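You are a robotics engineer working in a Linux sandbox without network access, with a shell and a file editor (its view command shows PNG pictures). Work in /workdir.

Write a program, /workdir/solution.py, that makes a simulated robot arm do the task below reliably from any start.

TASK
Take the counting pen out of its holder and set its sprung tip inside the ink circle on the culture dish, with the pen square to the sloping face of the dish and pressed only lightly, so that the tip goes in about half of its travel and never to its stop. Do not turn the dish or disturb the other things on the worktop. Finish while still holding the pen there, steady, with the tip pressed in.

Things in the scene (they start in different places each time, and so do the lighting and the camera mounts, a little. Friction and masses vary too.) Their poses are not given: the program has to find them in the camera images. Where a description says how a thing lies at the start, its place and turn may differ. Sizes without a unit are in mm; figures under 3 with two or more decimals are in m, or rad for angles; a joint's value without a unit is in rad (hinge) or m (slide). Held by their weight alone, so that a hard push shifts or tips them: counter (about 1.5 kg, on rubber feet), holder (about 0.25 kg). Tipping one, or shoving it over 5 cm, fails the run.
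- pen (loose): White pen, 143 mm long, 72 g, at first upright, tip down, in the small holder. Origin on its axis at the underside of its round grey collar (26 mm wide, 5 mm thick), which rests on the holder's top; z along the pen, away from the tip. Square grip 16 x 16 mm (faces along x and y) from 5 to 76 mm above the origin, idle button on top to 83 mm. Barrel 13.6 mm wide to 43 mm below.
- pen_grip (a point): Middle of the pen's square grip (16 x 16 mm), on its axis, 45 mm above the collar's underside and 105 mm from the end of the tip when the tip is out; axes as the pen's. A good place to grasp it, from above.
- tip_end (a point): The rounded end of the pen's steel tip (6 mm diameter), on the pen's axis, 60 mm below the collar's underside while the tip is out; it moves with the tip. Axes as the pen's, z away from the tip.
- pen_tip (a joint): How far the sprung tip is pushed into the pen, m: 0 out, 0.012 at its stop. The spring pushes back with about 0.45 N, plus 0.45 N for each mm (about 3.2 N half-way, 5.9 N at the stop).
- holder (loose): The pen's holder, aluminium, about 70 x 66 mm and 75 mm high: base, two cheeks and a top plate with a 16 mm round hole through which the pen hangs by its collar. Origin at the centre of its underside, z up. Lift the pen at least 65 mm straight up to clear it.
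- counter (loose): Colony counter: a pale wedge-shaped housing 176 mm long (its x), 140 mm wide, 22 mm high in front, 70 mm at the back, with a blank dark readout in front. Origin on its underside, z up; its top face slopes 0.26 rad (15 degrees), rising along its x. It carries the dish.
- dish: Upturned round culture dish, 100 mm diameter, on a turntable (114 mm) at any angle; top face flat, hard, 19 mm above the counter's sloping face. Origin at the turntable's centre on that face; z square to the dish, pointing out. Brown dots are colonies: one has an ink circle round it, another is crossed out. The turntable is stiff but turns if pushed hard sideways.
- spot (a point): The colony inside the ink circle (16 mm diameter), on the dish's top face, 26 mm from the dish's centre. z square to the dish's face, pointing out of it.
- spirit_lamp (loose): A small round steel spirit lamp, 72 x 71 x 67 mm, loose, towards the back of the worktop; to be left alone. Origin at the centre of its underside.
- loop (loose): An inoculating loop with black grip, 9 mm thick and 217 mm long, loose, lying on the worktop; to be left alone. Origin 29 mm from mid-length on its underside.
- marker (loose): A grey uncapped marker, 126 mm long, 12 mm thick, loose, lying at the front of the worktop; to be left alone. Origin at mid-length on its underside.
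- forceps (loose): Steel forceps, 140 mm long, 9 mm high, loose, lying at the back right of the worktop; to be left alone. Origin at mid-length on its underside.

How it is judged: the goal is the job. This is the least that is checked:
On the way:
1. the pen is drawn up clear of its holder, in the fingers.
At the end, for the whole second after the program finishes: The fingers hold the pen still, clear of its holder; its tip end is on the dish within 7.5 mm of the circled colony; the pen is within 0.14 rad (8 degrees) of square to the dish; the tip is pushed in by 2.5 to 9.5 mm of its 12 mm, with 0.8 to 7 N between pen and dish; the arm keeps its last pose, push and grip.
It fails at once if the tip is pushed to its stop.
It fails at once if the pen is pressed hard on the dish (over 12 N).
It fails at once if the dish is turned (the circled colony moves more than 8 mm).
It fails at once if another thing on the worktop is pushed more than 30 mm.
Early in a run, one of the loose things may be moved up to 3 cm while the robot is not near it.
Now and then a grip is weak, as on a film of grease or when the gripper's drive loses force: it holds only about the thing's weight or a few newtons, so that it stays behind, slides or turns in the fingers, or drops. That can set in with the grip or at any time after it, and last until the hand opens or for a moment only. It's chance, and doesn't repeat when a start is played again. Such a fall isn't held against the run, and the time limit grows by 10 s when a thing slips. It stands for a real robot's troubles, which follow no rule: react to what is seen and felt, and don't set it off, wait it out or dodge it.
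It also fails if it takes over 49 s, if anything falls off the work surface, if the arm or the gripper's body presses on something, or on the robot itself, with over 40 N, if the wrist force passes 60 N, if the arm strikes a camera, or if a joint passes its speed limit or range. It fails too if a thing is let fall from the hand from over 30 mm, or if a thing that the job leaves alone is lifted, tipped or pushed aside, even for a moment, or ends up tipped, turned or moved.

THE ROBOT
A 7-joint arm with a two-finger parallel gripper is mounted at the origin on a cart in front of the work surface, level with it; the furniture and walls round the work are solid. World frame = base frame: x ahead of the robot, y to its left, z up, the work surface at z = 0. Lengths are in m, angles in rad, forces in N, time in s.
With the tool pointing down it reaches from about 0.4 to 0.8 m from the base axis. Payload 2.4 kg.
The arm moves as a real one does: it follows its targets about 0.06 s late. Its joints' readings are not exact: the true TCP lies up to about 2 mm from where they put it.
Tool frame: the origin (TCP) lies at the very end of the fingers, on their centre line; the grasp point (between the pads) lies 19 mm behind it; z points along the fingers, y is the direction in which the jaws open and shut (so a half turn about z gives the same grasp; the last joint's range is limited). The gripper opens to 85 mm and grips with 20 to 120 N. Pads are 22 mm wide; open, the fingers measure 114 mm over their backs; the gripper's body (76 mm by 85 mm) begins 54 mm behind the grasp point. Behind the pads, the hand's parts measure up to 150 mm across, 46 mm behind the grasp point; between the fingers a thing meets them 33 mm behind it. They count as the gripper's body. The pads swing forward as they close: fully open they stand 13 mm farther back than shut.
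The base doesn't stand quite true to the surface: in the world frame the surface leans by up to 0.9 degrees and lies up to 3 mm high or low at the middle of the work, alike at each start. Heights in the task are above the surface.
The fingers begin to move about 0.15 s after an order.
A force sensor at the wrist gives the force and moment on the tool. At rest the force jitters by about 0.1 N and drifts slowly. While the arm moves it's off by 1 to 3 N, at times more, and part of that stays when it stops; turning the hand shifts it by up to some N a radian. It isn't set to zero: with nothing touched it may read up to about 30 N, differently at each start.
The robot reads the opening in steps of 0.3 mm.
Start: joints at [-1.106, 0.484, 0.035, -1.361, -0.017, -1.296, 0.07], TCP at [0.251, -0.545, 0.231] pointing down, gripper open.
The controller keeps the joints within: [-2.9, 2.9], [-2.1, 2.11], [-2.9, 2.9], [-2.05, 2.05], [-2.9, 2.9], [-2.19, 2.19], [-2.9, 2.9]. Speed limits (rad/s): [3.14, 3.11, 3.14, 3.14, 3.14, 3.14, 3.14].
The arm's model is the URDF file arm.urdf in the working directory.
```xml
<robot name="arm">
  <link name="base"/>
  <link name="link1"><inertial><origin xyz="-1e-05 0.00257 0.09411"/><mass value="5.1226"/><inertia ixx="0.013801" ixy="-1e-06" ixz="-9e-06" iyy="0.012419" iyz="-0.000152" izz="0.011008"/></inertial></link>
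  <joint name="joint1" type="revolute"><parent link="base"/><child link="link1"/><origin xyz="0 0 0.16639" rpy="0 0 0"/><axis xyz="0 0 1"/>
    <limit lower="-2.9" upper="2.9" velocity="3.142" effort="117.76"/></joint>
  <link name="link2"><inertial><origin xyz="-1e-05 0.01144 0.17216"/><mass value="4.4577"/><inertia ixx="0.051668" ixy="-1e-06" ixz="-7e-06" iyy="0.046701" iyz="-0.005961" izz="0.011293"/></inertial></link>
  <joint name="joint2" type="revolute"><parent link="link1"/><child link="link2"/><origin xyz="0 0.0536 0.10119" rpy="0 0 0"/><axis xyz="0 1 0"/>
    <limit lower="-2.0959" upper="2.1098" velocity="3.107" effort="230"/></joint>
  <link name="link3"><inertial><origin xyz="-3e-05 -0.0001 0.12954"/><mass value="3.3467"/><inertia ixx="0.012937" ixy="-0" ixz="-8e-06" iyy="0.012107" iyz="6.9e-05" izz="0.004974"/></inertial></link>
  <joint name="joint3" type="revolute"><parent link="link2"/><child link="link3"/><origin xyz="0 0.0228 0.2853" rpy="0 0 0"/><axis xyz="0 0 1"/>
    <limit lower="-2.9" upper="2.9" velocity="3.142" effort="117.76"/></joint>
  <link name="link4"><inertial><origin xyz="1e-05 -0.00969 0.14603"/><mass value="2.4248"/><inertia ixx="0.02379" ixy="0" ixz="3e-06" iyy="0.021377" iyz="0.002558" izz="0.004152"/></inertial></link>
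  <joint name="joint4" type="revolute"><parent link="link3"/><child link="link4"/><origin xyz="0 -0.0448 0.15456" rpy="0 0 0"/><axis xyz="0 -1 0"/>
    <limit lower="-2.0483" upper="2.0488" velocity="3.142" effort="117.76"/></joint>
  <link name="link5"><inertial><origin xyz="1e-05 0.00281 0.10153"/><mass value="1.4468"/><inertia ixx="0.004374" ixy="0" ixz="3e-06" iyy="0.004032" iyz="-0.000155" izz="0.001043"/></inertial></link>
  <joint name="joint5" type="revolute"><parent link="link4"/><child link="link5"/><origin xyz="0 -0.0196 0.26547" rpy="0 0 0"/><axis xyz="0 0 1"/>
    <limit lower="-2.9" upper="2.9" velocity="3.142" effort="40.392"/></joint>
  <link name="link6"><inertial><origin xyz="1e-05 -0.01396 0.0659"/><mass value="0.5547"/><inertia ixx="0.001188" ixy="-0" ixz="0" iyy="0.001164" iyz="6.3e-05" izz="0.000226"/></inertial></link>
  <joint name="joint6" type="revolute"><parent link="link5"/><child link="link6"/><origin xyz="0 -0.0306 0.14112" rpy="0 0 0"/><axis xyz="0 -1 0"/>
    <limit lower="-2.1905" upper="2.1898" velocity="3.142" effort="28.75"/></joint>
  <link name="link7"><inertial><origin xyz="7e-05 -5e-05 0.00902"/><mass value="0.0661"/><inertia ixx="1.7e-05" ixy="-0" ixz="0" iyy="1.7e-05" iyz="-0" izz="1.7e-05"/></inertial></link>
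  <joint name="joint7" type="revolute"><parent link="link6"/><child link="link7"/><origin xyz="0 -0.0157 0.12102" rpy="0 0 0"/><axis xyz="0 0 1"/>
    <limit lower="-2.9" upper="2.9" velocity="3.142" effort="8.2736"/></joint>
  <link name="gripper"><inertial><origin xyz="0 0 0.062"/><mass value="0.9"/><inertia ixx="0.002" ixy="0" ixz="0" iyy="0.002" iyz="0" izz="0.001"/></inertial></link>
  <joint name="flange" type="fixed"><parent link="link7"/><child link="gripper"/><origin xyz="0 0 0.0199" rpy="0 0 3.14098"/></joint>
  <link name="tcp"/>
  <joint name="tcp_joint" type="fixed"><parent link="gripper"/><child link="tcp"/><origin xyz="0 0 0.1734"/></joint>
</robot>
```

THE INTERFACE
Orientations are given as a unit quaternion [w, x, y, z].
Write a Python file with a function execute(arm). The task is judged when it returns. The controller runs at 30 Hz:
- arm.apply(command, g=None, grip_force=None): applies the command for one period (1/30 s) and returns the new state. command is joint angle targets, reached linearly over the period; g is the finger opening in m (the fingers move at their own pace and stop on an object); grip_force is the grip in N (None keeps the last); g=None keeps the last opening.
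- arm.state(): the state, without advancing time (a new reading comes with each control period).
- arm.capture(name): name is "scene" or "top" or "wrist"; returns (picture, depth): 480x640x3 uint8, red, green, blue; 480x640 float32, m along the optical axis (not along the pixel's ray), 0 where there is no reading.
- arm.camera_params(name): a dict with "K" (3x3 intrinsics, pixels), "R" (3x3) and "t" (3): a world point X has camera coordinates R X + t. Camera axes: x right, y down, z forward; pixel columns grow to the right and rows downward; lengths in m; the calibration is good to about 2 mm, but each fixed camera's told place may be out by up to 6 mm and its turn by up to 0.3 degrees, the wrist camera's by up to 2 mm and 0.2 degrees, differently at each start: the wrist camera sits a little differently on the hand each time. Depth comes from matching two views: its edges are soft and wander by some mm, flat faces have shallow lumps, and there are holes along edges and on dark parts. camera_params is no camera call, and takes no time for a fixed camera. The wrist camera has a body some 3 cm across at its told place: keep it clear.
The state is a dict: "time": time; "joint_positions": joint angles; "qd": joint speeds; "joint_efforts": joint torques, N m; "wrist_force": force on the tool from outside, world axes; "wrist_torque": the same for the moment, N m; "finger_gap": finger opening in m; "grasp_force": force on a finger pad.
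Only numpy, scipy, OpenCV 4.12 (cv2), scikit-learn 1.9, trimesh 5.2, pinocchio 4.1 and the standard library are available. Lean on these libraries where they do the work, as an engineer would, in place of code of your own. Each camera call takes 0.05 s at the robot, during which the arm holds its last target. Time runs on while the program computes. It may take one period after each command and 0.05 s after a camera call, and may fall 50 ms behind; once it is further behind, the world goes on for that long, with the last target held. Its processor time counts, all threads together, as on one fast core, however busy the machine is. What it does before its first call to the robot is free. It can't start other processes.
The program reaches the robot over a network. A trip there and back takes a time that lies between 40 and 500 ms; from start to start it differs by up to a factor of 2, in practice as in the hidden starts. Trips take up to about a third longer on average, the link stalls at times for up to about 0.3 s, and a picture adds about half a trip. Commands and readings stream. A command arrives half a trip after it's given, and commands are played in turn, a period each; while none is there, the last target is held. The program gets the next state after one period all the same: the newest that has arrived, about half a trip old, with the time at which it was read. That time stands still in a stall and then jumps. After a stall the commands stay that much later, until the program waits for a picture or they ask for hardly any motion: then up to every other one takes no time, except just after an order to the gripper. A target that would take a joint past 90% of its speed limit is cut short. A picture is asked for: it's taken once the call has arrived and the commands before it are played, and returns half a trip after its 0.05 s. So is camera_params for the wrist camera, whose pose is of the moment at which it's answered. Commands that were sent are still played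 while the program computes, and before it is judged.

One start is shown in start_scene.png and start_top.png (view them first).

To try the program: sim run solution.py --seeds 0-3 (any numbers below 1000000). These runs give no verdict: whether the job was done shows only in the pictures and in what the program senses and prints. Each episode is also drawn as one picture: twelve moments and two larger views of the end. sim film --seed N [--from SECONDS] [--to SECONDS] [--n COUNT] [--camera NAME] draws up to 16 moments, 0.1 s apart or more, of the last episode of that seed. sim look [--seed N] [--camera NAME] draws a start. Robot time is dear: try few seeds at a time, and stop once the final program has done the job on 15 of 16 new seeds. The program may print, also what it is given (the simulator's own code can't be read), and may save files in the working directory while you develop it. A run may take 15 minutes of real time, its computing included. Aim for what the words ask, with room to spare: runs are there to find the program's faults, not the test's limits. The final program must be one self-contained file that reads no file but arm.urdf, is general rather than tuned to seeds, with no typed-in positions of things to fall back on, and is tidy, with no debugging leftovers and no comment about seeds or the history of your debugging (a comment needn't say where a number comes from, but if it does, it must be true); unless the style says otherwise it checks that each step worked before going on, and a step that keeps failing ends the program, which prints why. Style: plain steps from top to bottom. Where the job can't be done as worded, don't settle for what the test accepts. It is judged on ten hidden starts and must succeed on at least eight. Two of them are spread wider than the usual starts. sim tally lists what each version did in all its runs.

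View /workdir/start_scene.png

View /workdir/start_top.png

```bash
cd /workdir; ls -la; sim --help; sim run --help; sim look --help; sim film --help; nproc
```

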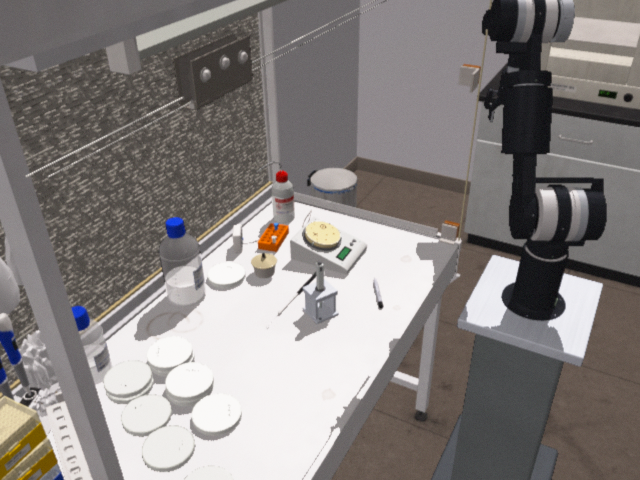

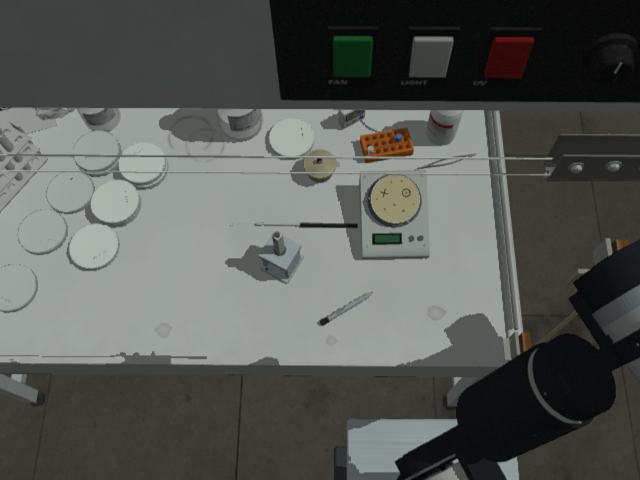

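```text
total 860
drwxr-xr-x  3 agent agent   4096 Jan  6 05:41 .
drwxr-xr-x 23 root  root    4096 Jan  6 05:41 ..
-rw-r--r--  1 agent agent   3470 Jan  1  1970 arm.urdf
drwxr-xr-x  2 agent agent   4096 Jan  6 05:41 pics
-rw-r--r--  1 agent agent 506134 Jan  1  1970 start_scene.png
-rw-r--r--  1 agent agent 354595 Jan  1  1970 start_top.png
usage: sim [-h] {run,look,film,tally} ...

positional arguments:
  {run,look,film,tally}

options:
  -h, --help            show this help message and exit
usage: sim run [-h] [--seeds SEEDS] [--film] program

positional arguments:
  program

options:
  -h, --help     show this help message and exit
  --seeds SEEDS
  --film
usage: sim look [-h] [--seed SEED] [--camera CAMERA]

options:
  -h, --help       show this help message and exit
  --seed SEED
  --camera CAMERA
usage: sim film [-h] [--seed SEED] [--from START] [--to STOP] [--n N]
                [--camera CAMERA]

options:
  -h, --help       show this help message and exit
  --seed SEED
  --from START
  --to STOP
  --n N
  --camera CAMERA
4
```

```bash
cd /workdir; sim look --seed 1; sim look --seed 2 --camera top; sim look --seed 1 --camera wrist; ls pics; sim tally; python -c "import matplotlib; print(matplotlib.__version__)"
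```

```bash
cd /workdir; mkdir -p d; cat > probe0.py <<'E'
import numpy as np, pickle, time
def execute(arm):
    out={}
    s=arm.state(); print(s)
    for n in ("scene","top","wrist"):
        im,d=arm.capture(n); p=arm.camera_params(n); out[n]=(im,d,p); print(n,p,arm.state()['time'])
    out['s']=s
    pickle.dump(out,open('d/p0_%d.pkl'%int(abs(s['wrist_force'][0])*1e4),'wb'))
E
sim run probe0.py --seeds 0-3; ls d pics
```

```text
picture: /workdir/pics/look_1.png
picture: /workdir/pics/look_2.png
picture: /workdir/pics/look_3.png
look_1.png
look_2.png
look_3.png
no runs yet
Traceback (most recent call last):
  File "<string>", line 1, in <module>
    import matplotlib; print(matplotlib.__version__)
    ^^^^^^^^^^^^^^^^^
ModuleNotFoundError: No module named 'matplotlib'
```

```text
seed 0: ran (1.72 s)
  peaks (forces smoothed over 0.04 s; joint_speed as a share of its limit): {'wrist_N': 0.02, 'joint_speed': 0.0}
  printed:
    {'time': 0.0, 'joint_positions': array([-1.10631104,  0.48451206,  0.03539005, -1.3618613 , -0.01701108,
           -1.29653592,  0.07012412]), 'qd': array([-0.0026731 , -0.00130606, -0.00220818, -0.00038501,  0.00139826,
            0.0054335 ,  0.00050602]), 'joint_efforts': array([-2.56566936e-02, -3.90398251e+01, -1.48021424e+00,  1.42693648e+01,
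           -6.13895049e-01,  7.93447740e-03,  4.84482509e-03]), 'wrist_force': array([  3.29766236,   6.30208989, -10.55370265]), 'wrist_torque': array([ 0.19735064, -0.01284735,  0.05234662]), 'grasp_force': 0.0, 'finger_gap': 0.085374}
    scene {'K': array([[616.99919004,   0.        , 321.29496972],
           [  0.        , 616.99919004, 245.8718569 ],
           [  0.        ,   0.        ,   1.        ]]), 'R': array([[-0.895245  , -0.44513114, -0.019866  ],
           [-0.24958316,  0.53789659, -0.80521768],
           [ 0.36911332, -0.71590888, -0.59264647]]), 't': array([0.52245302, 0.09295302, 1.5859401 ])} 0.1
    top {'K': array([[674.8368178 ,   0.        , 328.43125869],
           [  0.        , 674.8368178 , 233.77318479],
           [  0.        ,   0.        ,   1.        ]]), 'R': array([[ 0.04844443, -0.99882112, -0.00308393],
           [-0.91607347, -0.04320009, -0.39867675],
           [ 0.39807354,  0.02213878, -0.91708633]]), 't': array([0.19435413, 0.52804913, 1.19231454])} 0.2083
    wrist {'K': array([[493.14784062,   0.        , 322.01287623],
           [  0.        , 493.14784062, 239.27278884],
           [  0.        ,   0.        ,   1.        ]]), 'R': array([[-9.08722333e-01, -4.17400641e-01,  6.53173574e-04],
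           [-3.95011821e-01,  8.60483187e-01,  3.21767534e-01],
           [-1.34868020e-01,  2.92139333e-01, -9.46818477e-01]]), 't': array([0.00252076, 0.52601386, 0.57217059])} 0.3917
seed 1: ran (1.69 s)
  peaks (forces smoothed over 0.04 s; joint_speed as a share of its limit): {'wrist_N': 0.02, 'joint_speed': 0.0}
  printed:
    {'time': 0.0, 'joint_positions': array([-1.10629571,  0.48452611,  0.03536867, -1.36187656, -0.01700674,
           -1.29649537,  0.07009381]), 'qd': array([-0.00226111, -0.00025976,  0.00316698,  0.00205227,  0.00175191,
            0.00329498,  0.00131317]), 'joint_efforts': array([-2.49504452e-02, -3.90345700e+01, -1.47768789e+00,  1.42756205e+01,
           -6.09213820e-01,  9.95282655e-03,  4.76254344e-03]), 'wrist_force': array([ 0.9285349 , -6.03364594, -2.72210782]), 'wrist_torque': array([ 0.01684497, -0.00570101,  0.00401083]), 'grasp_force': 0.0, 'finger_gap': 0.085374}
    scene {'K': array([[616.99919004,   0.        , 321.29496972],
           [  0.        , 616.99919004, 245.8718569 ],
           [  0.        ,   0.        ,   1.        ]]), 'R': array([[-0.87742107, -0.47970475, -0.00395306],
           [-0.28238438,  0.52313156, -0.80410971],
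           [ 0.38780322, -0.70442652, -0.59446778]]), 't': array([0.57641014, 0.10531746, 1.58271818])} 0.0917
    top {'K': array([[674.8368178 ,   0.        , 328.43125869],
           [  0.        , 674.8368178 , 233.77318479],
           [  0.        ,   0.        ,   1.        ]]), 'R': array([[ 0.00830981, -0.99983562, -0.01611452],
           [-0.92639891, -0.00163071, -0.37654005],
           [ 0.37645187,  0.01805745, -0.92626018]]), 't': array([0.20079773, 0.48929906, 1.20113198])} 0.225
    wrist {'K': array([[493.14784062,   0.        , 322.01287623],
           [  0.        , 493.14784062, 239.27278884],
           [  0.        ,   0.        ,   1.        ]]), 'R': array([[-9.08722296e-01, -4.17400720e-01,  6.53181323e-04],
           [-3.95011911e-01,  8.60483190e-01,  3.21767417e-01],
           [-1.34868003e-01,  2.92139212e-01, -9.46818516e-01]]), 't': array([0.00252253, 0.52601408, 0.57217086])} 0.375
seed 2: ran (1.68 s)
  peaks (forces smoothed over 0.04 s; joint_speed as a share of its limit): {'wrist_N': 0.02, 'joint_speed': 0.0}
  printed:
    {'time': 0.0, 'joint_positions': array([-1.10627507,  0.48452663,  0.03537853, -1.36186273, -0.01702343,
           -1.29648307,  0.07010403]), 'qd': array([ 0.0019005 ,  0.00086433,  0.00181349, -0.00243895,  0.00140412,
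            0.00185743,  0.00044229]), 'joint_efforts': array([-2.57514987e-02, -3.90393936e+01, -1.48554214e+00,  1.42693075e+01,
           -6.12455342e-01,  8.29113755e-03, -8.39459977e-04]), 'wrist_force': array([-0.2468797 , -2.27808132, -9.06373644]), 'wrist_torque': array([ 0.06360183, -0.12965386,  0.02970613]), 'grasp_force': 0.0, 'finger_gap': 0.085374}
    scene {'K': array([[616.99919004,   0.        , 321.29496972],
           [  0.        , 616.99919004, 245.8718569 ],
           [  0.        ,   0.        ,   1.        ]]), 'R': array([[-0.88026917, -0.47446966,  0.00217434],
           [-0.28447788,  0.5241045 , -0.80273707],
           [ 0.3797348 , -0.70724325, -0.59632916]]), 't': array([0.53567623, 0.11106044, 1.58594673])} 0.1
    top {'K': array([[674.8368178 ,   0.        , 328.43125869],
           [  0.        , 674.8368178 , 233.77318479],
           [  0.        ,   0.        ,   1.        ]]), 'R': array([[ 0.02544746, -0.99950623, -0.01843132],
           [-0.92040325, -0.01623004, -0.39063338],
           [ 0.39014136,  0.02690488, -0.9203618 ]]), 't': array([0.19696822, 0.50885578, 1.22398025])} 0.2167
    wrist {'K': array([[493.14784062,   0.        , 322.01287623],
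           [  0.        , 493.14784062, 239.27278884],
           [  0.        ,   0.        ,   1.        ]]), 'R': array([[-9.08722230e-01, -4.17400864e-01,  6.53180484e-04],
           [-3.95012007e-01,  8.60483041e-01,  3.21767696e-01],
           [-1.34868165e-01,  2.92139444e-01, -9.46818422e-01]]), 't': array([0.00252502, 0.5260128 , 0.57217076])} 0.3583
seed 3: ran (1.75 s)
  peaks (forces smoothed over 0.04 s; joint_speed as a share of its limit): {'wrist_N': 0.02, 'joint_speed': 0.0}
  printed:
    {'time': 0.0, 'joint_positions': array([-1.10628994,  0.48452388,  0.03536322, -1.36186447, -0.01698611,
           -1.29650345,  0.07010886]), 'qd': array([ 4.29887251e-04,  1.42036272e-03, -4.30881128e-04, -1.78298174e-03,
            3.91667252e-05, -5.57778986e-04,  7.48810715e-05]), 'joint_efforts': array([-2.04161427e-02, -3.90371495e+01, -1.48279848e+00,  1.42645082e+01,
           -6.12591967e-01,  1.13413636e-02,  5.85931755e-03]), 'wrist_force': array([2.98242882, 0.01089497, 0.32322459]), 'wrist_torque': array([-0.00447941, -0.04155346,  0.01970708]), 'grasp_force': 0.0, 'finger_gap': 0.085374}
    scene {'K': array([[616.99919004,   0.        , 321.29496972],
           [  0.        , 616.99919004, 245.8718569 ],
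           [  0.        ,   0.        ,   1.        ]]), 'R': array([[-0.87390102, -0.48575196,  0.01849425],
           [-0.30073697,  0.5103724 , -0.80565333],
           [ 0.38190873, -0.70962318, -0.59209853]]), 't': array([0.54824452, 0.1309456 , 1.59208305])} 0.1
    top {'K': array([[674.8368178 ,   0.        , 328.43125869],
           [  0.        , 674.8368178 , 233.77318479],
           [  0.        ,   0.        ,   1.        ]]), 'R': array([[ 0.05659169, -0.99837257, -0.00704236],
           [-0.92268729, -0.04960455, -0.38234481],
           [ 0.38137323,  0.02813543, -0.92399289]]), 't': array([0.18078268, 0.51562853, 1.21792639])} 0.2333
    wrist {'K': array([[493.14784062,   0.        , 322.01287623],
           [  0.        , 493.14784062, 239.27278884],
           [  0.        ,   0.        ,   1.        ]]), 'R': array([[-9.08722161e-01, -4.17401015e-01,  6.53004575e-04],
           [-3.95012314e-01,  8.60483194e-01,  3.21766910e-01],
           [-1.34867734e-01,  2.92138777e-01, -9.46818689e-01]]), 't': array([0.00252216, 0.52601429, 0.5721707 ])} 0.425
4 run
d:
p0_2468.pkl
p0_29824.pkl
p0_32976.pkl
p0_9285.pkl

pics:
look_1.png
look_2.png
look_3.png
```

View /workdir/pics/look_1.png

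View /workdir/pics/look_3.png

```bash
cd /workdir; cat > v0.py <<'E'
import numpy as np,pickle,glob,cv2
def cloud(d,p):
    K,R,t=p['K'],p['R'],p['t']
    v,u=np.mgrid[:480,:640]
    X=np.stack([(u-K[0,2])/K[0,0]*d,(v-K[1,2])/K[1,1]*d,d],-1)
    return (X-t)@R
rows=[]
for f in sorted(glob.glob('d/p0*')):
    o=pickle.load(open(f,'rb'))
    r=[]
    for n in('top','scene'):
        im,d,p=o[n]; P=cloud(d,p); print(n,-p['R'].T@p['t'])
        z=cv2.applyColorMap(np.clip((P[...,2]+.02)/.22*255,0,255).astype('u1'),cv2.COLORMAP_TURBO); z[d==0]=0
        sl=(slice(100,380),slice(160,540)) if n=='top' else (slice(140,420),slice(130,510))
        r+=[im[...,::-1][sl],z[sl]]
    rows.append(np.hstack(r))
cv2.imwrite('pics/a.png',np.vstack(rows))
o=pickle.load(open(f,'rb'))
pts=[];cs=[]
for n in('top','scene'):
    im,d,p=o[n]; P=cloud(d,p); pts.append(P[d>0]); cs.append(im[d>0][:,::-1])
P=np.vstack(pts);C=np.vstack(cs)
a=np.full((800,1600,3),(60,0,0),'u1')
m=(P[:,0]>-.3)&(P[:,0]<1.29)&(P[:,2]>-.2)&(P[:,2]<1.39)&(abs(P[:,1])<.79)
a[(799-(P[m,2]+.2)*500).astype(int),((P[m,0]+.3)*500).astype(int)]=C[m]//2+100
a[(799-(P[m,2]+.2)*500).astype(int),(800+(P[m,1]+.8)*500).astype(int)]=C[m]//2+100
cv2.imwrite('pics/b.png',a)
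E
python v0.py
```

View /workdir/pics/a.png

View /workdir/pics/b.png

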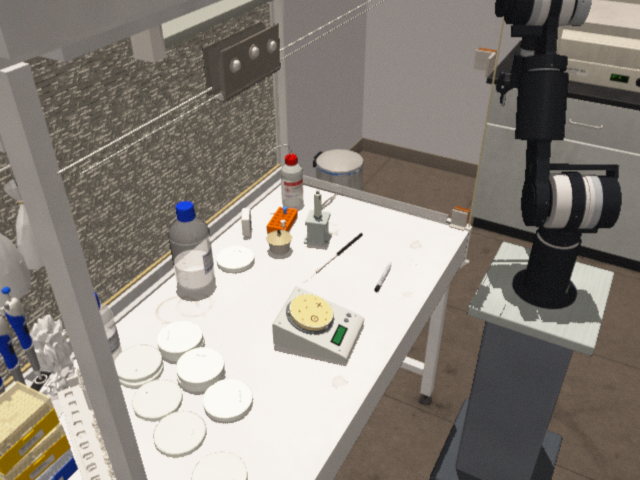

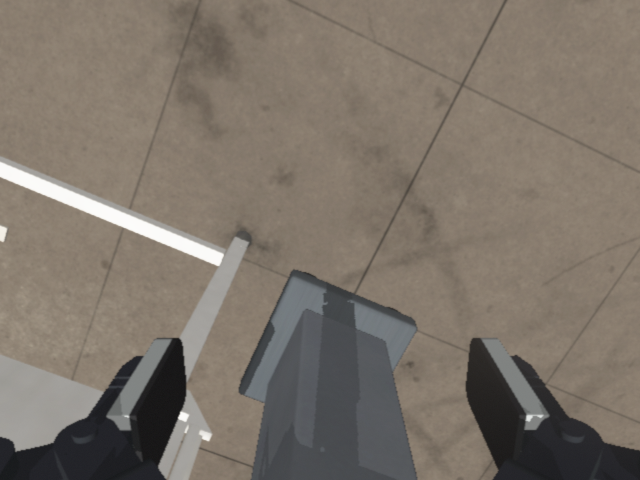

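```text
top [-0.01418514  0.17219868  1.32891111]
scene [-0.09910566  1.31760495  1.03373387]
top [1.04857425e-03 1.71799103e-01 1.32377635e+00]
scene [-0.08953878  1.32925886  1.03802742]
top [-3.12436769e-04  1.90540402e-01  1.30457565e+00]
scene [-0.09446865  1.3179496   1.02512827]
top [-5.50863141e-04  1.79873244e-01  1.30003717e+00]
scene [-0.0782888   1.33632046  1.02784034]
```

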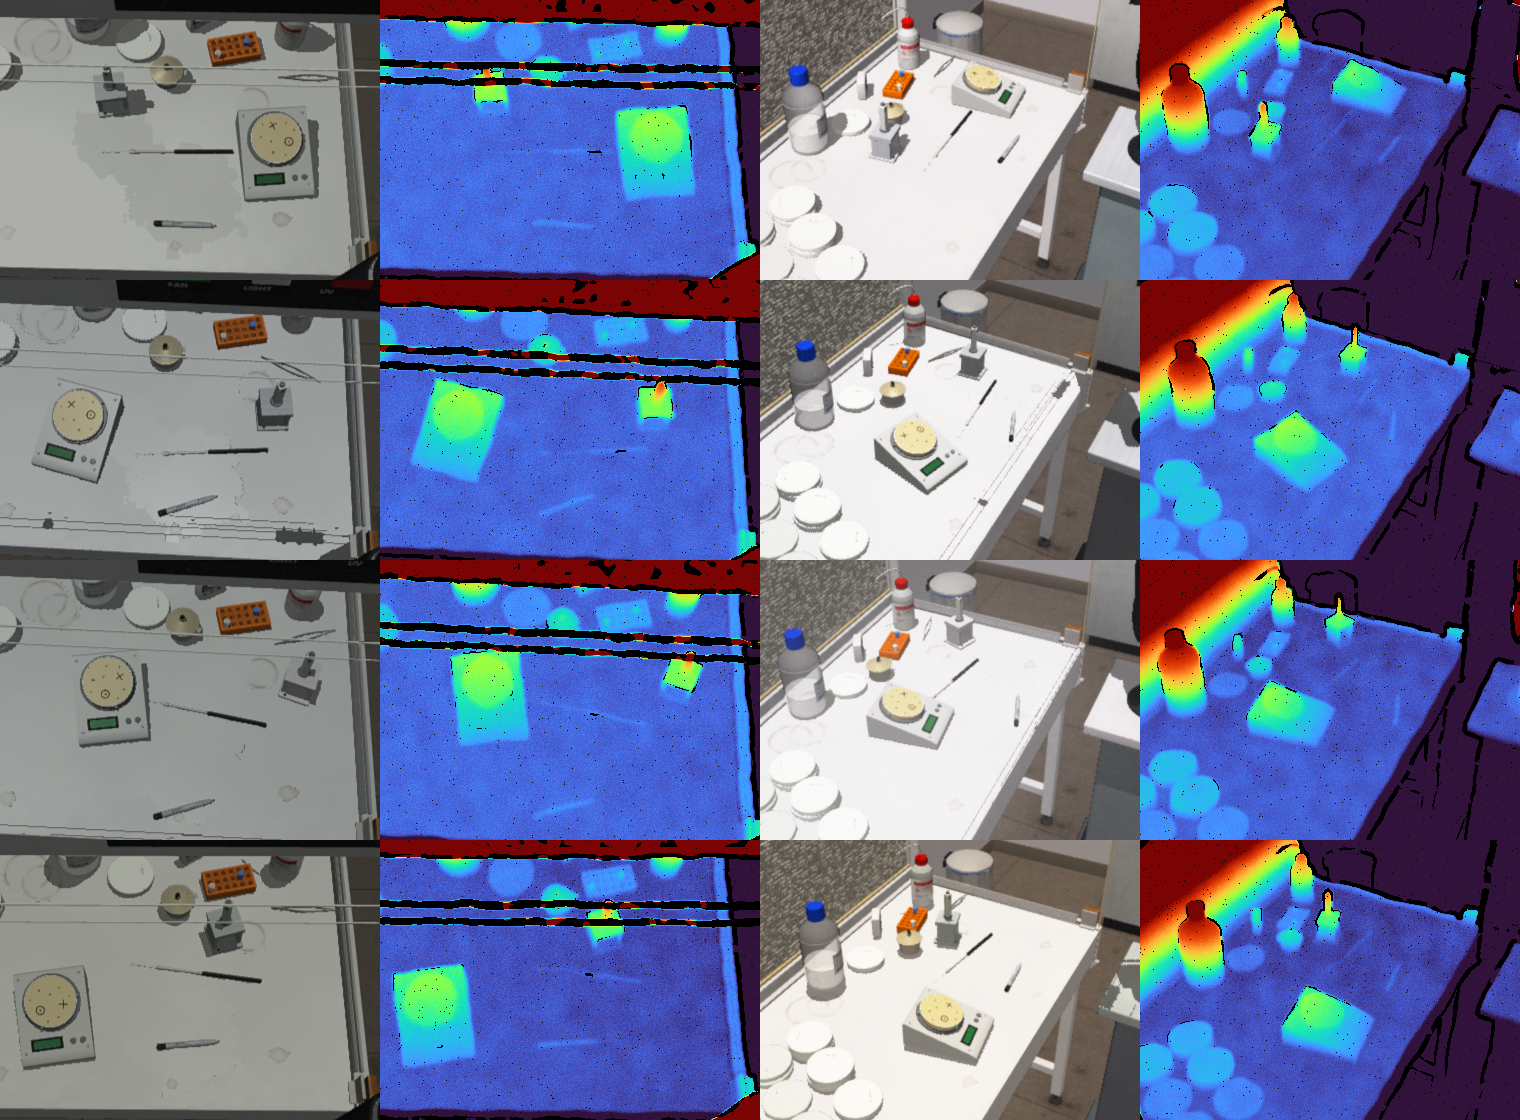

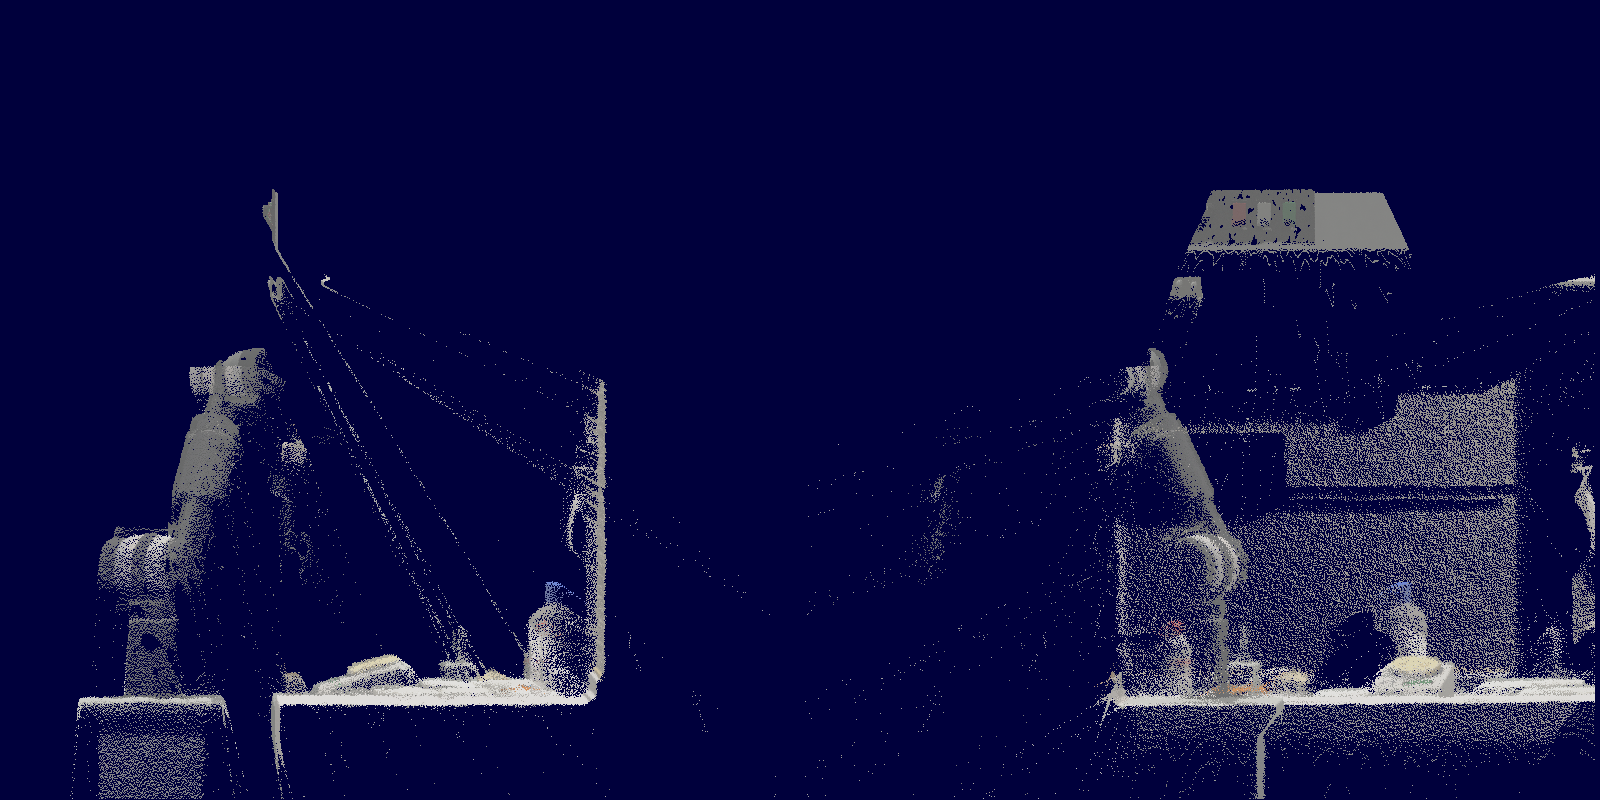

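```bash
cd /workdir; cat > v1.py <<'E'
import numpy as np,pickle,glob,cv2
from v0 import cloud
fs=sorted(glob.glob('d/p0*'))
o=pickle.load(open(fs[2],'rb'))
a=cv2.resize(o['scene'][0][0:320,230:560,::-1],None,fx=3,fy=3,interpolation=cv2.INTER_CUBIC)
b=cv2.resize(o['top'][0][80:400,420:640,::-1],None,fx=3,fy=3,interpolation=cv2.INTER_CUBIC)
b=np.clip(b*1.6,0,255).astype('u1')
cv2.imwrite('pics/a.png',np.hstack([a,b]))
for n in ('scene','top'):
  P=cloud(*o[n][1:])
  for uv in ([(470,75),(450,230),(380,212),(300,196),(272,100),(440,245)] if n=='scene' else [(515,345),(510,250),(495,130),(600,160),(300,370),(612,255)]):
    print(n,uv,P[uv[1],uv[0]].round(3))
E
python v1.py
```

View /workdir/pics/a.png

```text
top [-0.01418514  0.17219868  1.32891111]
scene [-0.09910566  1.31760495  1.03373387]
top [1.04857425e-03 1.71799103e-01 1.32377635e+00]
scene [-0.08953878  1.32925886  1.03802742]
top [-3.12436769e-04  1.90540402e-01  1.30457565e+00]
scene [-0.09446865  1.3179496   1.02512827]
top [-5.50863141e-04  1.79873244e-01  1.30003717e+00]
scene [-0.0782888   1.33632046  1.02784034]
scene (470, 75) [ 0.372 -0.722  0.239]
scene (450, 230) [ 0.242 -0.15  -0.003]
scene (380, 212) [ 0.46  -0.15  -0.001]
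scene (300, 196) [ 0.725 -0.134 -0.003]
scene (272, 100) [ 1.388 -1.077 -0.163]
scene (440, 245) [ 0.246 -0.066 -0.002]
top (515, 345) [ 0.344 -0.155  0.003]
top (510, 250) [ 0.545 -0.157  0.004]
top (495, 130) [-0.     0.191  1.305]
top (600, 160) [-0.     0.191  1.305]
top (300, 370) [0.274 0.263 0.007]
top (612, 255) [ 0.883 -0.714 -0.807]
```

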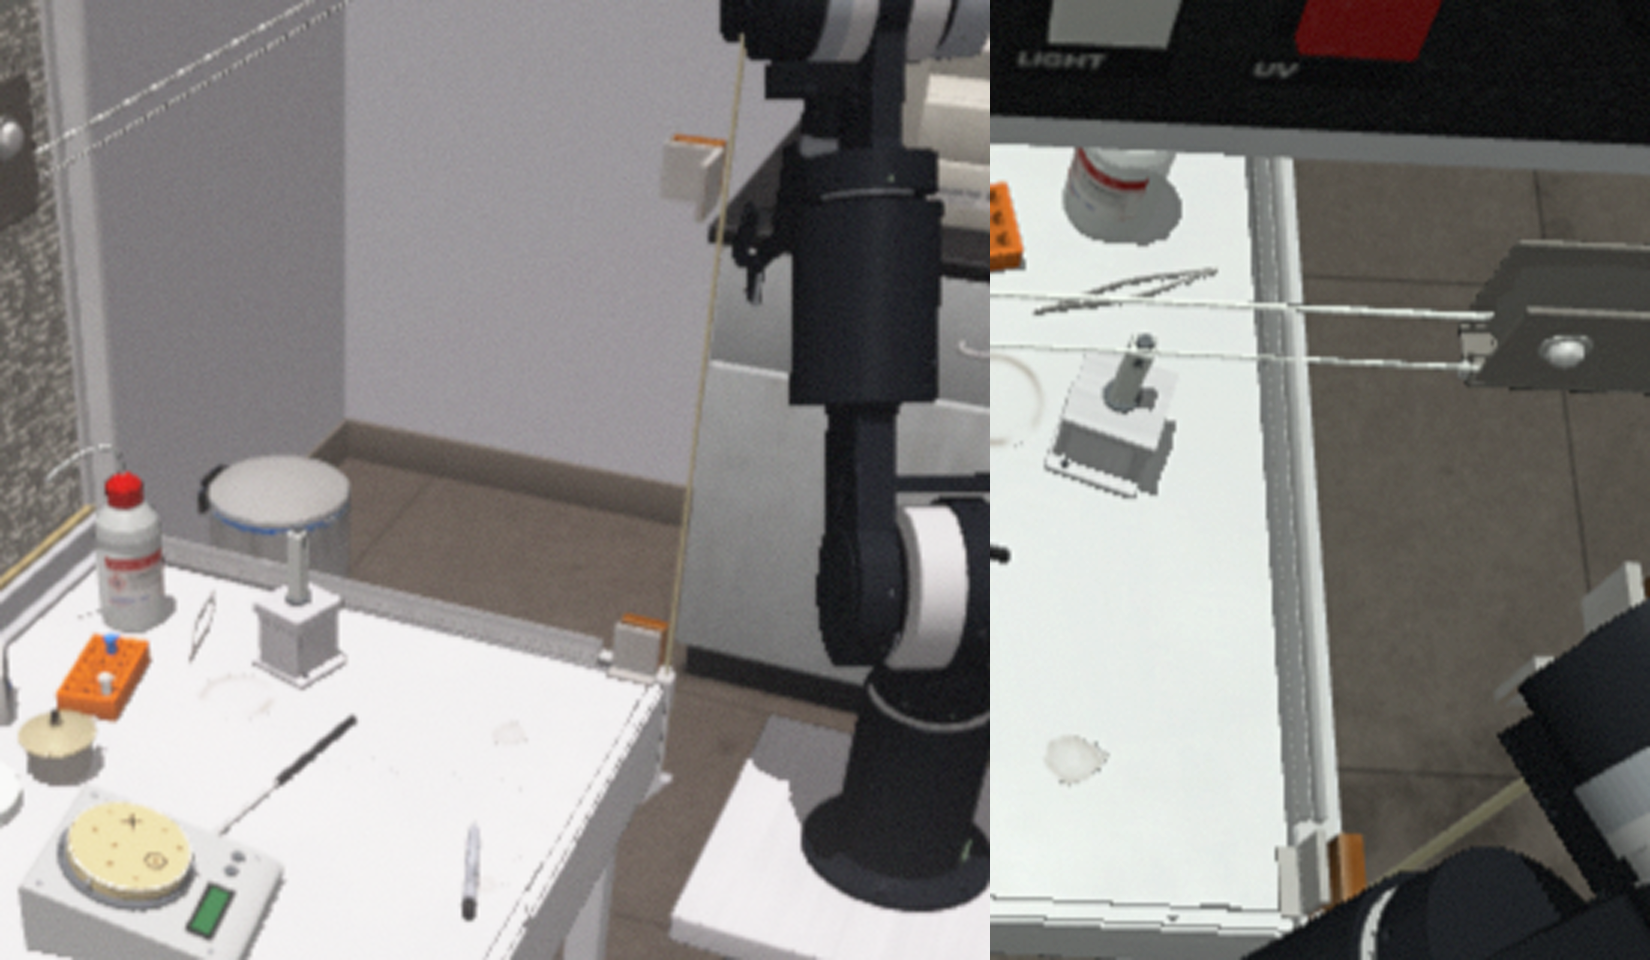

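```bash
cd /workdir; cat > k.py <<'E'
import numpy as np,pickle,glob,cv2,pinocchio as pin
np.set_printoptions(precision=4,suppress=True,linewidth=150)
M=pin.buildModelFromUrdf('arm.urdf');D=M.createData();F=M.getFrameId('tcp')
def fk(q):
    pin.framesForwardKinematics(M,D,np.array(q,float));return D.oMf[F].homogeneous.copy()
def cloud(d,p):
    K,R,t=p['K'],p['R'],p['t']
    v,u=np.mgrid[:480,:640]
    X=np.stack([(u-K[0,2])/K[0,0]*d,(v-K[1,2])/K[1,1]*d,d],-1)
    return (X-t)@R
E
cat > v2.py <<'E'
from k import *
for f in sorted(glob.glob('d/p0*')):
    o=pickle.load(open(f,'rb'))
    T=fk(o['s']['joint_positions']);p=o['wrist'][2]
    C=np.eye(4);C[:3,:3]=p['R'].T;C[:3,3]=-p['R'].T@p['t']
    print(np.linalg.inv(T)@C)
    for n in('top','scene'):
        P=cloud(*o[n][1:])[o[n][1]>0]
        m=(P[:,2]>.03)&(P[:,2]<.06)&(P[:,0]>.2)&(P[:,0]<.32)&(P[:,1]<0)&(P[:,1]>-.3)
        print(n,'clamp',m.sum(),np.median(P[m],0))
        m=(P[:,2]>.012)&(P[:,2]<.06)&(P[:,0]>.35)&(P[:,0]<.7)&(P[:,1]<-.12)&(P[:,1]>-.3)
        print(n,'rail',m.sum(),np.percentile(P[m],[5,50,95],axis=0).ravel())
        m=(P[:,2]>.7)&(P[:,2]<.88)&(P[:,0]>.22)&(P[:,0]<.3)
        print(n,'sash',m.sum(),np.percentile(P[m],[5,50,95],axis=0).ravel() if m.any() else 0)
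print(T)
d=o['wrist'][1];print(d[d>0].min(), d[400,130],d[380,490])
for q2 in(-.5,-.6,-.7):
  print(fk([0,q2,0,-2,0,-(np.pi-2-q2),0])[:3,3],[D.oMi[i].translation.round(3) for i in (4,6)])
E
python v2.py
```

```text
[[-0.0004 -0.9471 -0.3208  0.0824]
 [ 1.     -0.0006  0.0005 -0.0025]
 [-0.0007 -0.3208  0.9471 -0.1417]
 [ 0.      0.      0.      1.    ]]
top clamp 222 [ 0.2949 -0.169   0.0499]
top rail 1573 [ 0.3672 -0.1822  0.0137  0.5162 -0.1707  0.0216  0.6781 -0.1601  0.0286]
top sash 4253 [ 0.2289 -0.0967  0.7089  0.2547 -0.0312  0.8378  0.2784 -0.0001  0.8629]
scene clamp 96 [ 0.2819 -0.1568  0.0399]
scene rail 161 [ 0.3655 -0.1614  0.0122  0.5356 -0.1527  0.0145  0.6767 -0.132   0.0189]
scene sash 8061 [0.2395 0.8501 0.7121 0.2621 0.9245 0.8112 0.2927 1.101  0.8457]
[[-0.0003 -0.9471 -0.3208  0.0824]
 [ 1.     -0.0005  0.0006 -0.0025]
 [-0.0007 -0.3208  0.9471 -0.1417]
 [ 0.      0.      0.      1.    ]]
top clamp 319 [ 0.2891 -0.1748  0.0502]
top rail 1615 [ 0.3635 -0.1866  0.0137  0.5047 -0.1744  0.023   0.6746 -0.1572  0.0302]
top sash 3923 [ 0.2404 -0.0722  0.7726  0.2541 -0.0284  0.8382  0.2733 -0.0025  0.8508]
scene clamp 133 [ 0.291  -0.1685  0.0445]
scene rail 504 [ 0.3693 -0.1835  0.0127  0.5089 -0.1681  0.0192  0.6766 -0.1445  0.0273]
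scene sash 9922 [0.2446 0.8516 0.7172 0.2837 1.0861 0.8198 0.2952 1.0995 0.856 ]
[[-0.0003 -0.9471 -0.3208  0.0824]
 [ 1.     -0.0005  0.0005 -0.0026]
 [-0.0007 -0.3208  0.9471 -0.1417]
 [ 0.      0.      0.      1.    ]]
top clamp 290 [ 0.29   -0.1727  0.0494]
top rail 1616 [ 0.3638 -0.184   0.0141  0.4998 -0.1725  0.0226  0.6721 -0.1618  0.029 ]
top sash 2756 [ 0.2465 -0.0389  0.8051  0.2583 -0.0156  0.8361  0.2797  0.0932  0.864 ]
scene clamp 110 [ 0.2676 -0.1675  0.0416]
scene rail 225 [ 0.3614 -0.1754  0.0123  0.4839 -0.1646  0.0149  0.6784 -0.146   0.0216]
scene sash 7752 [0.2393 0.8416 0.7119 0.2572 0.9153 0.8152 0.291  1.0942 0.8511]
[[-0.0004 -0.9471 -0.3208  0.0824]
 [ 1.     -0.0006  0.0005 -0.0026]
 [-0.0007 -0.3208  0.9471 -0.1417]
 [ 0.      0.      0.      1.    ]]
top clamp 262 [ 0.2844 -0.1656  0.0447]
top rail 1097 [ 0.3636 -0.1727  0.0125  0.5059 -0.1641  0.0159  0.6622 -0.1553  0.0221]
top sash 3964 [ 0.2398 -0.0503  0.8009  0.2538 -0.021   0.8316  0.2689  0.1387  0.8674]
scene clamp 89 [ 0.2878 -0.165   0.0381]
scene rail 154 [ 0.3591 -0.171   0.0122  0.5449 -0.1602  0.0145  0.6704 -0.151   0.0182]
scene sash 10967 [0.246  0.849  0.7199 0.2861 1.0842 0.8222 0.297  1.0959 0.8691]
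[[ 0.4177 -0.9086 -0.0004  0.2504]
 [-0.9086 -0.4177  0.0009 -0.5448]
 [-0.001  -0.     -1.      0.2309]
 [ 0.      0.      0.      1.    ]]
0.083398566 0.115469866 0.12856276
[ 0.1947 -0.0343  0.368 ] [array([-0.211,  0.032,  0.654]), array([ 0.195, -0.019,  0.682])]
[ 0.1523 -0.0343  0.3854] [array([-0.248,  0.032,  0.631]), array([ 0.152, -0.019,  0.7  ])]
[ 0.1084 -0.0343  0.3984] [array([-0.283,  0.032,  0.604]), array([ 0.108, -0.019,  0.713])]
```

```bash
cd /workdir; cat > v3.py <<'E'
from k import *
import time
CELL=.005; LO=np.array([.28,-.15]); SH=(104,180)
def plan(P,z0,z1):
    ij=((P[(P[:,2]>z0)&(P[:,2]<z1),:2]-LO)/CELL).astype(int)
    g=np.zeros(SH,'f4'); g[ij[:,0],ij[:,1]]=1; return g
def share(g,r0,r1):
    n=int(r1/CELL); r=np.hypot(*np.mgrid[-n:n+1,-n:n+1])*CELL
    k=((r>=r0)&(r<=r1)).astype('f4'); return cv2.filter2D(g,-1,k/k.sum(),borderType=cv2.BORDER_CONSTANT)
rows=[]
for f in sorted(glob.glob('d/p0*')):
    o=pickle.load(open(f,'rb'))
    P=np.vstack([cloud(*o[n][1:])[o[n][1]>0] for n in('top','scene')])
    P=P[((P[:,:2]>LO)&(P[:,:2]<LO+np.array(SH)*CELL)).all(1)]
    plate=plan(P,.06,.09); tall=plan(P,.105,.17)
    sp=share(plate,0,.03)+share(tall,0,.015)-2*share(tall,.03,.06)-2*share(plate,.055,.075)
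    dish=plan(P,.055,.1)
    sd=share(dish,0,.055)-share(tall,0,.07)
    for s in sp,sd:
        s=s.copy()
        for k in range(3):
            i=np.unravel_index(s.argmax(),SH); print(LO+(np.array(i)+.5)*CELL,s[i].round(2),end=' | ')
            cv2.circle(s,(int(i[1]),int(i[0])),14,-9,-1)
        print()
    rows.append(np.hstack([np.dstack([plate,tall,dish]),np.dstack([sp/2]*3),np.dstack([sd]*3)]))
cv2.imwrite('pics/a.png',cv2.resize(np.clip(np.vstack(rows)*255,0,255).astype('u1'),None,fx=2.5,fy=2.5,interpolation=0))
E
python v3.py
```

View /workdir/pics/a.png

```text
[0.6175 0.3375] 1.55 | [ 0.7725 -0.0325] 1.4 | [0.7825 0.7225] 1.29 | 
[ 0.5175 -0.0075] 1.0 | [0.5275 0.0625] 0.57 | [ 0.5675 -0.0575] 0.52 | 
[ 0.5625 -0.0075] 1.65 | [ 0.7725 -0.0425] 1.3 | [0.7875 0.7225] 1.16 | 
[0.5125 0.3775] 1.0 | [0.5425 0.4425] 0.68 | [ 0.5675 -0.0075] 0.5 | 
[ 0.5875 -0.0525] 1.52 | [ 0.7675 -0.0425] 1.4 | [0.7775 0.7175] 1.29 | 
[0.5525 0.3525] 0.99 | [0.6025 0.3025] 0.55 | [0.6025 0.4025] 0.53 | 
[0.6175 0.0875] 1.57 | [ 0.7775 -0.0425] 1.32 | [0.7725 0.4175] 1.09 | 
[0.4525 0.4275] 1.0 | [0.4575 0.4975] 0.55 | [0.5025 0.3775] 0.47 |
```

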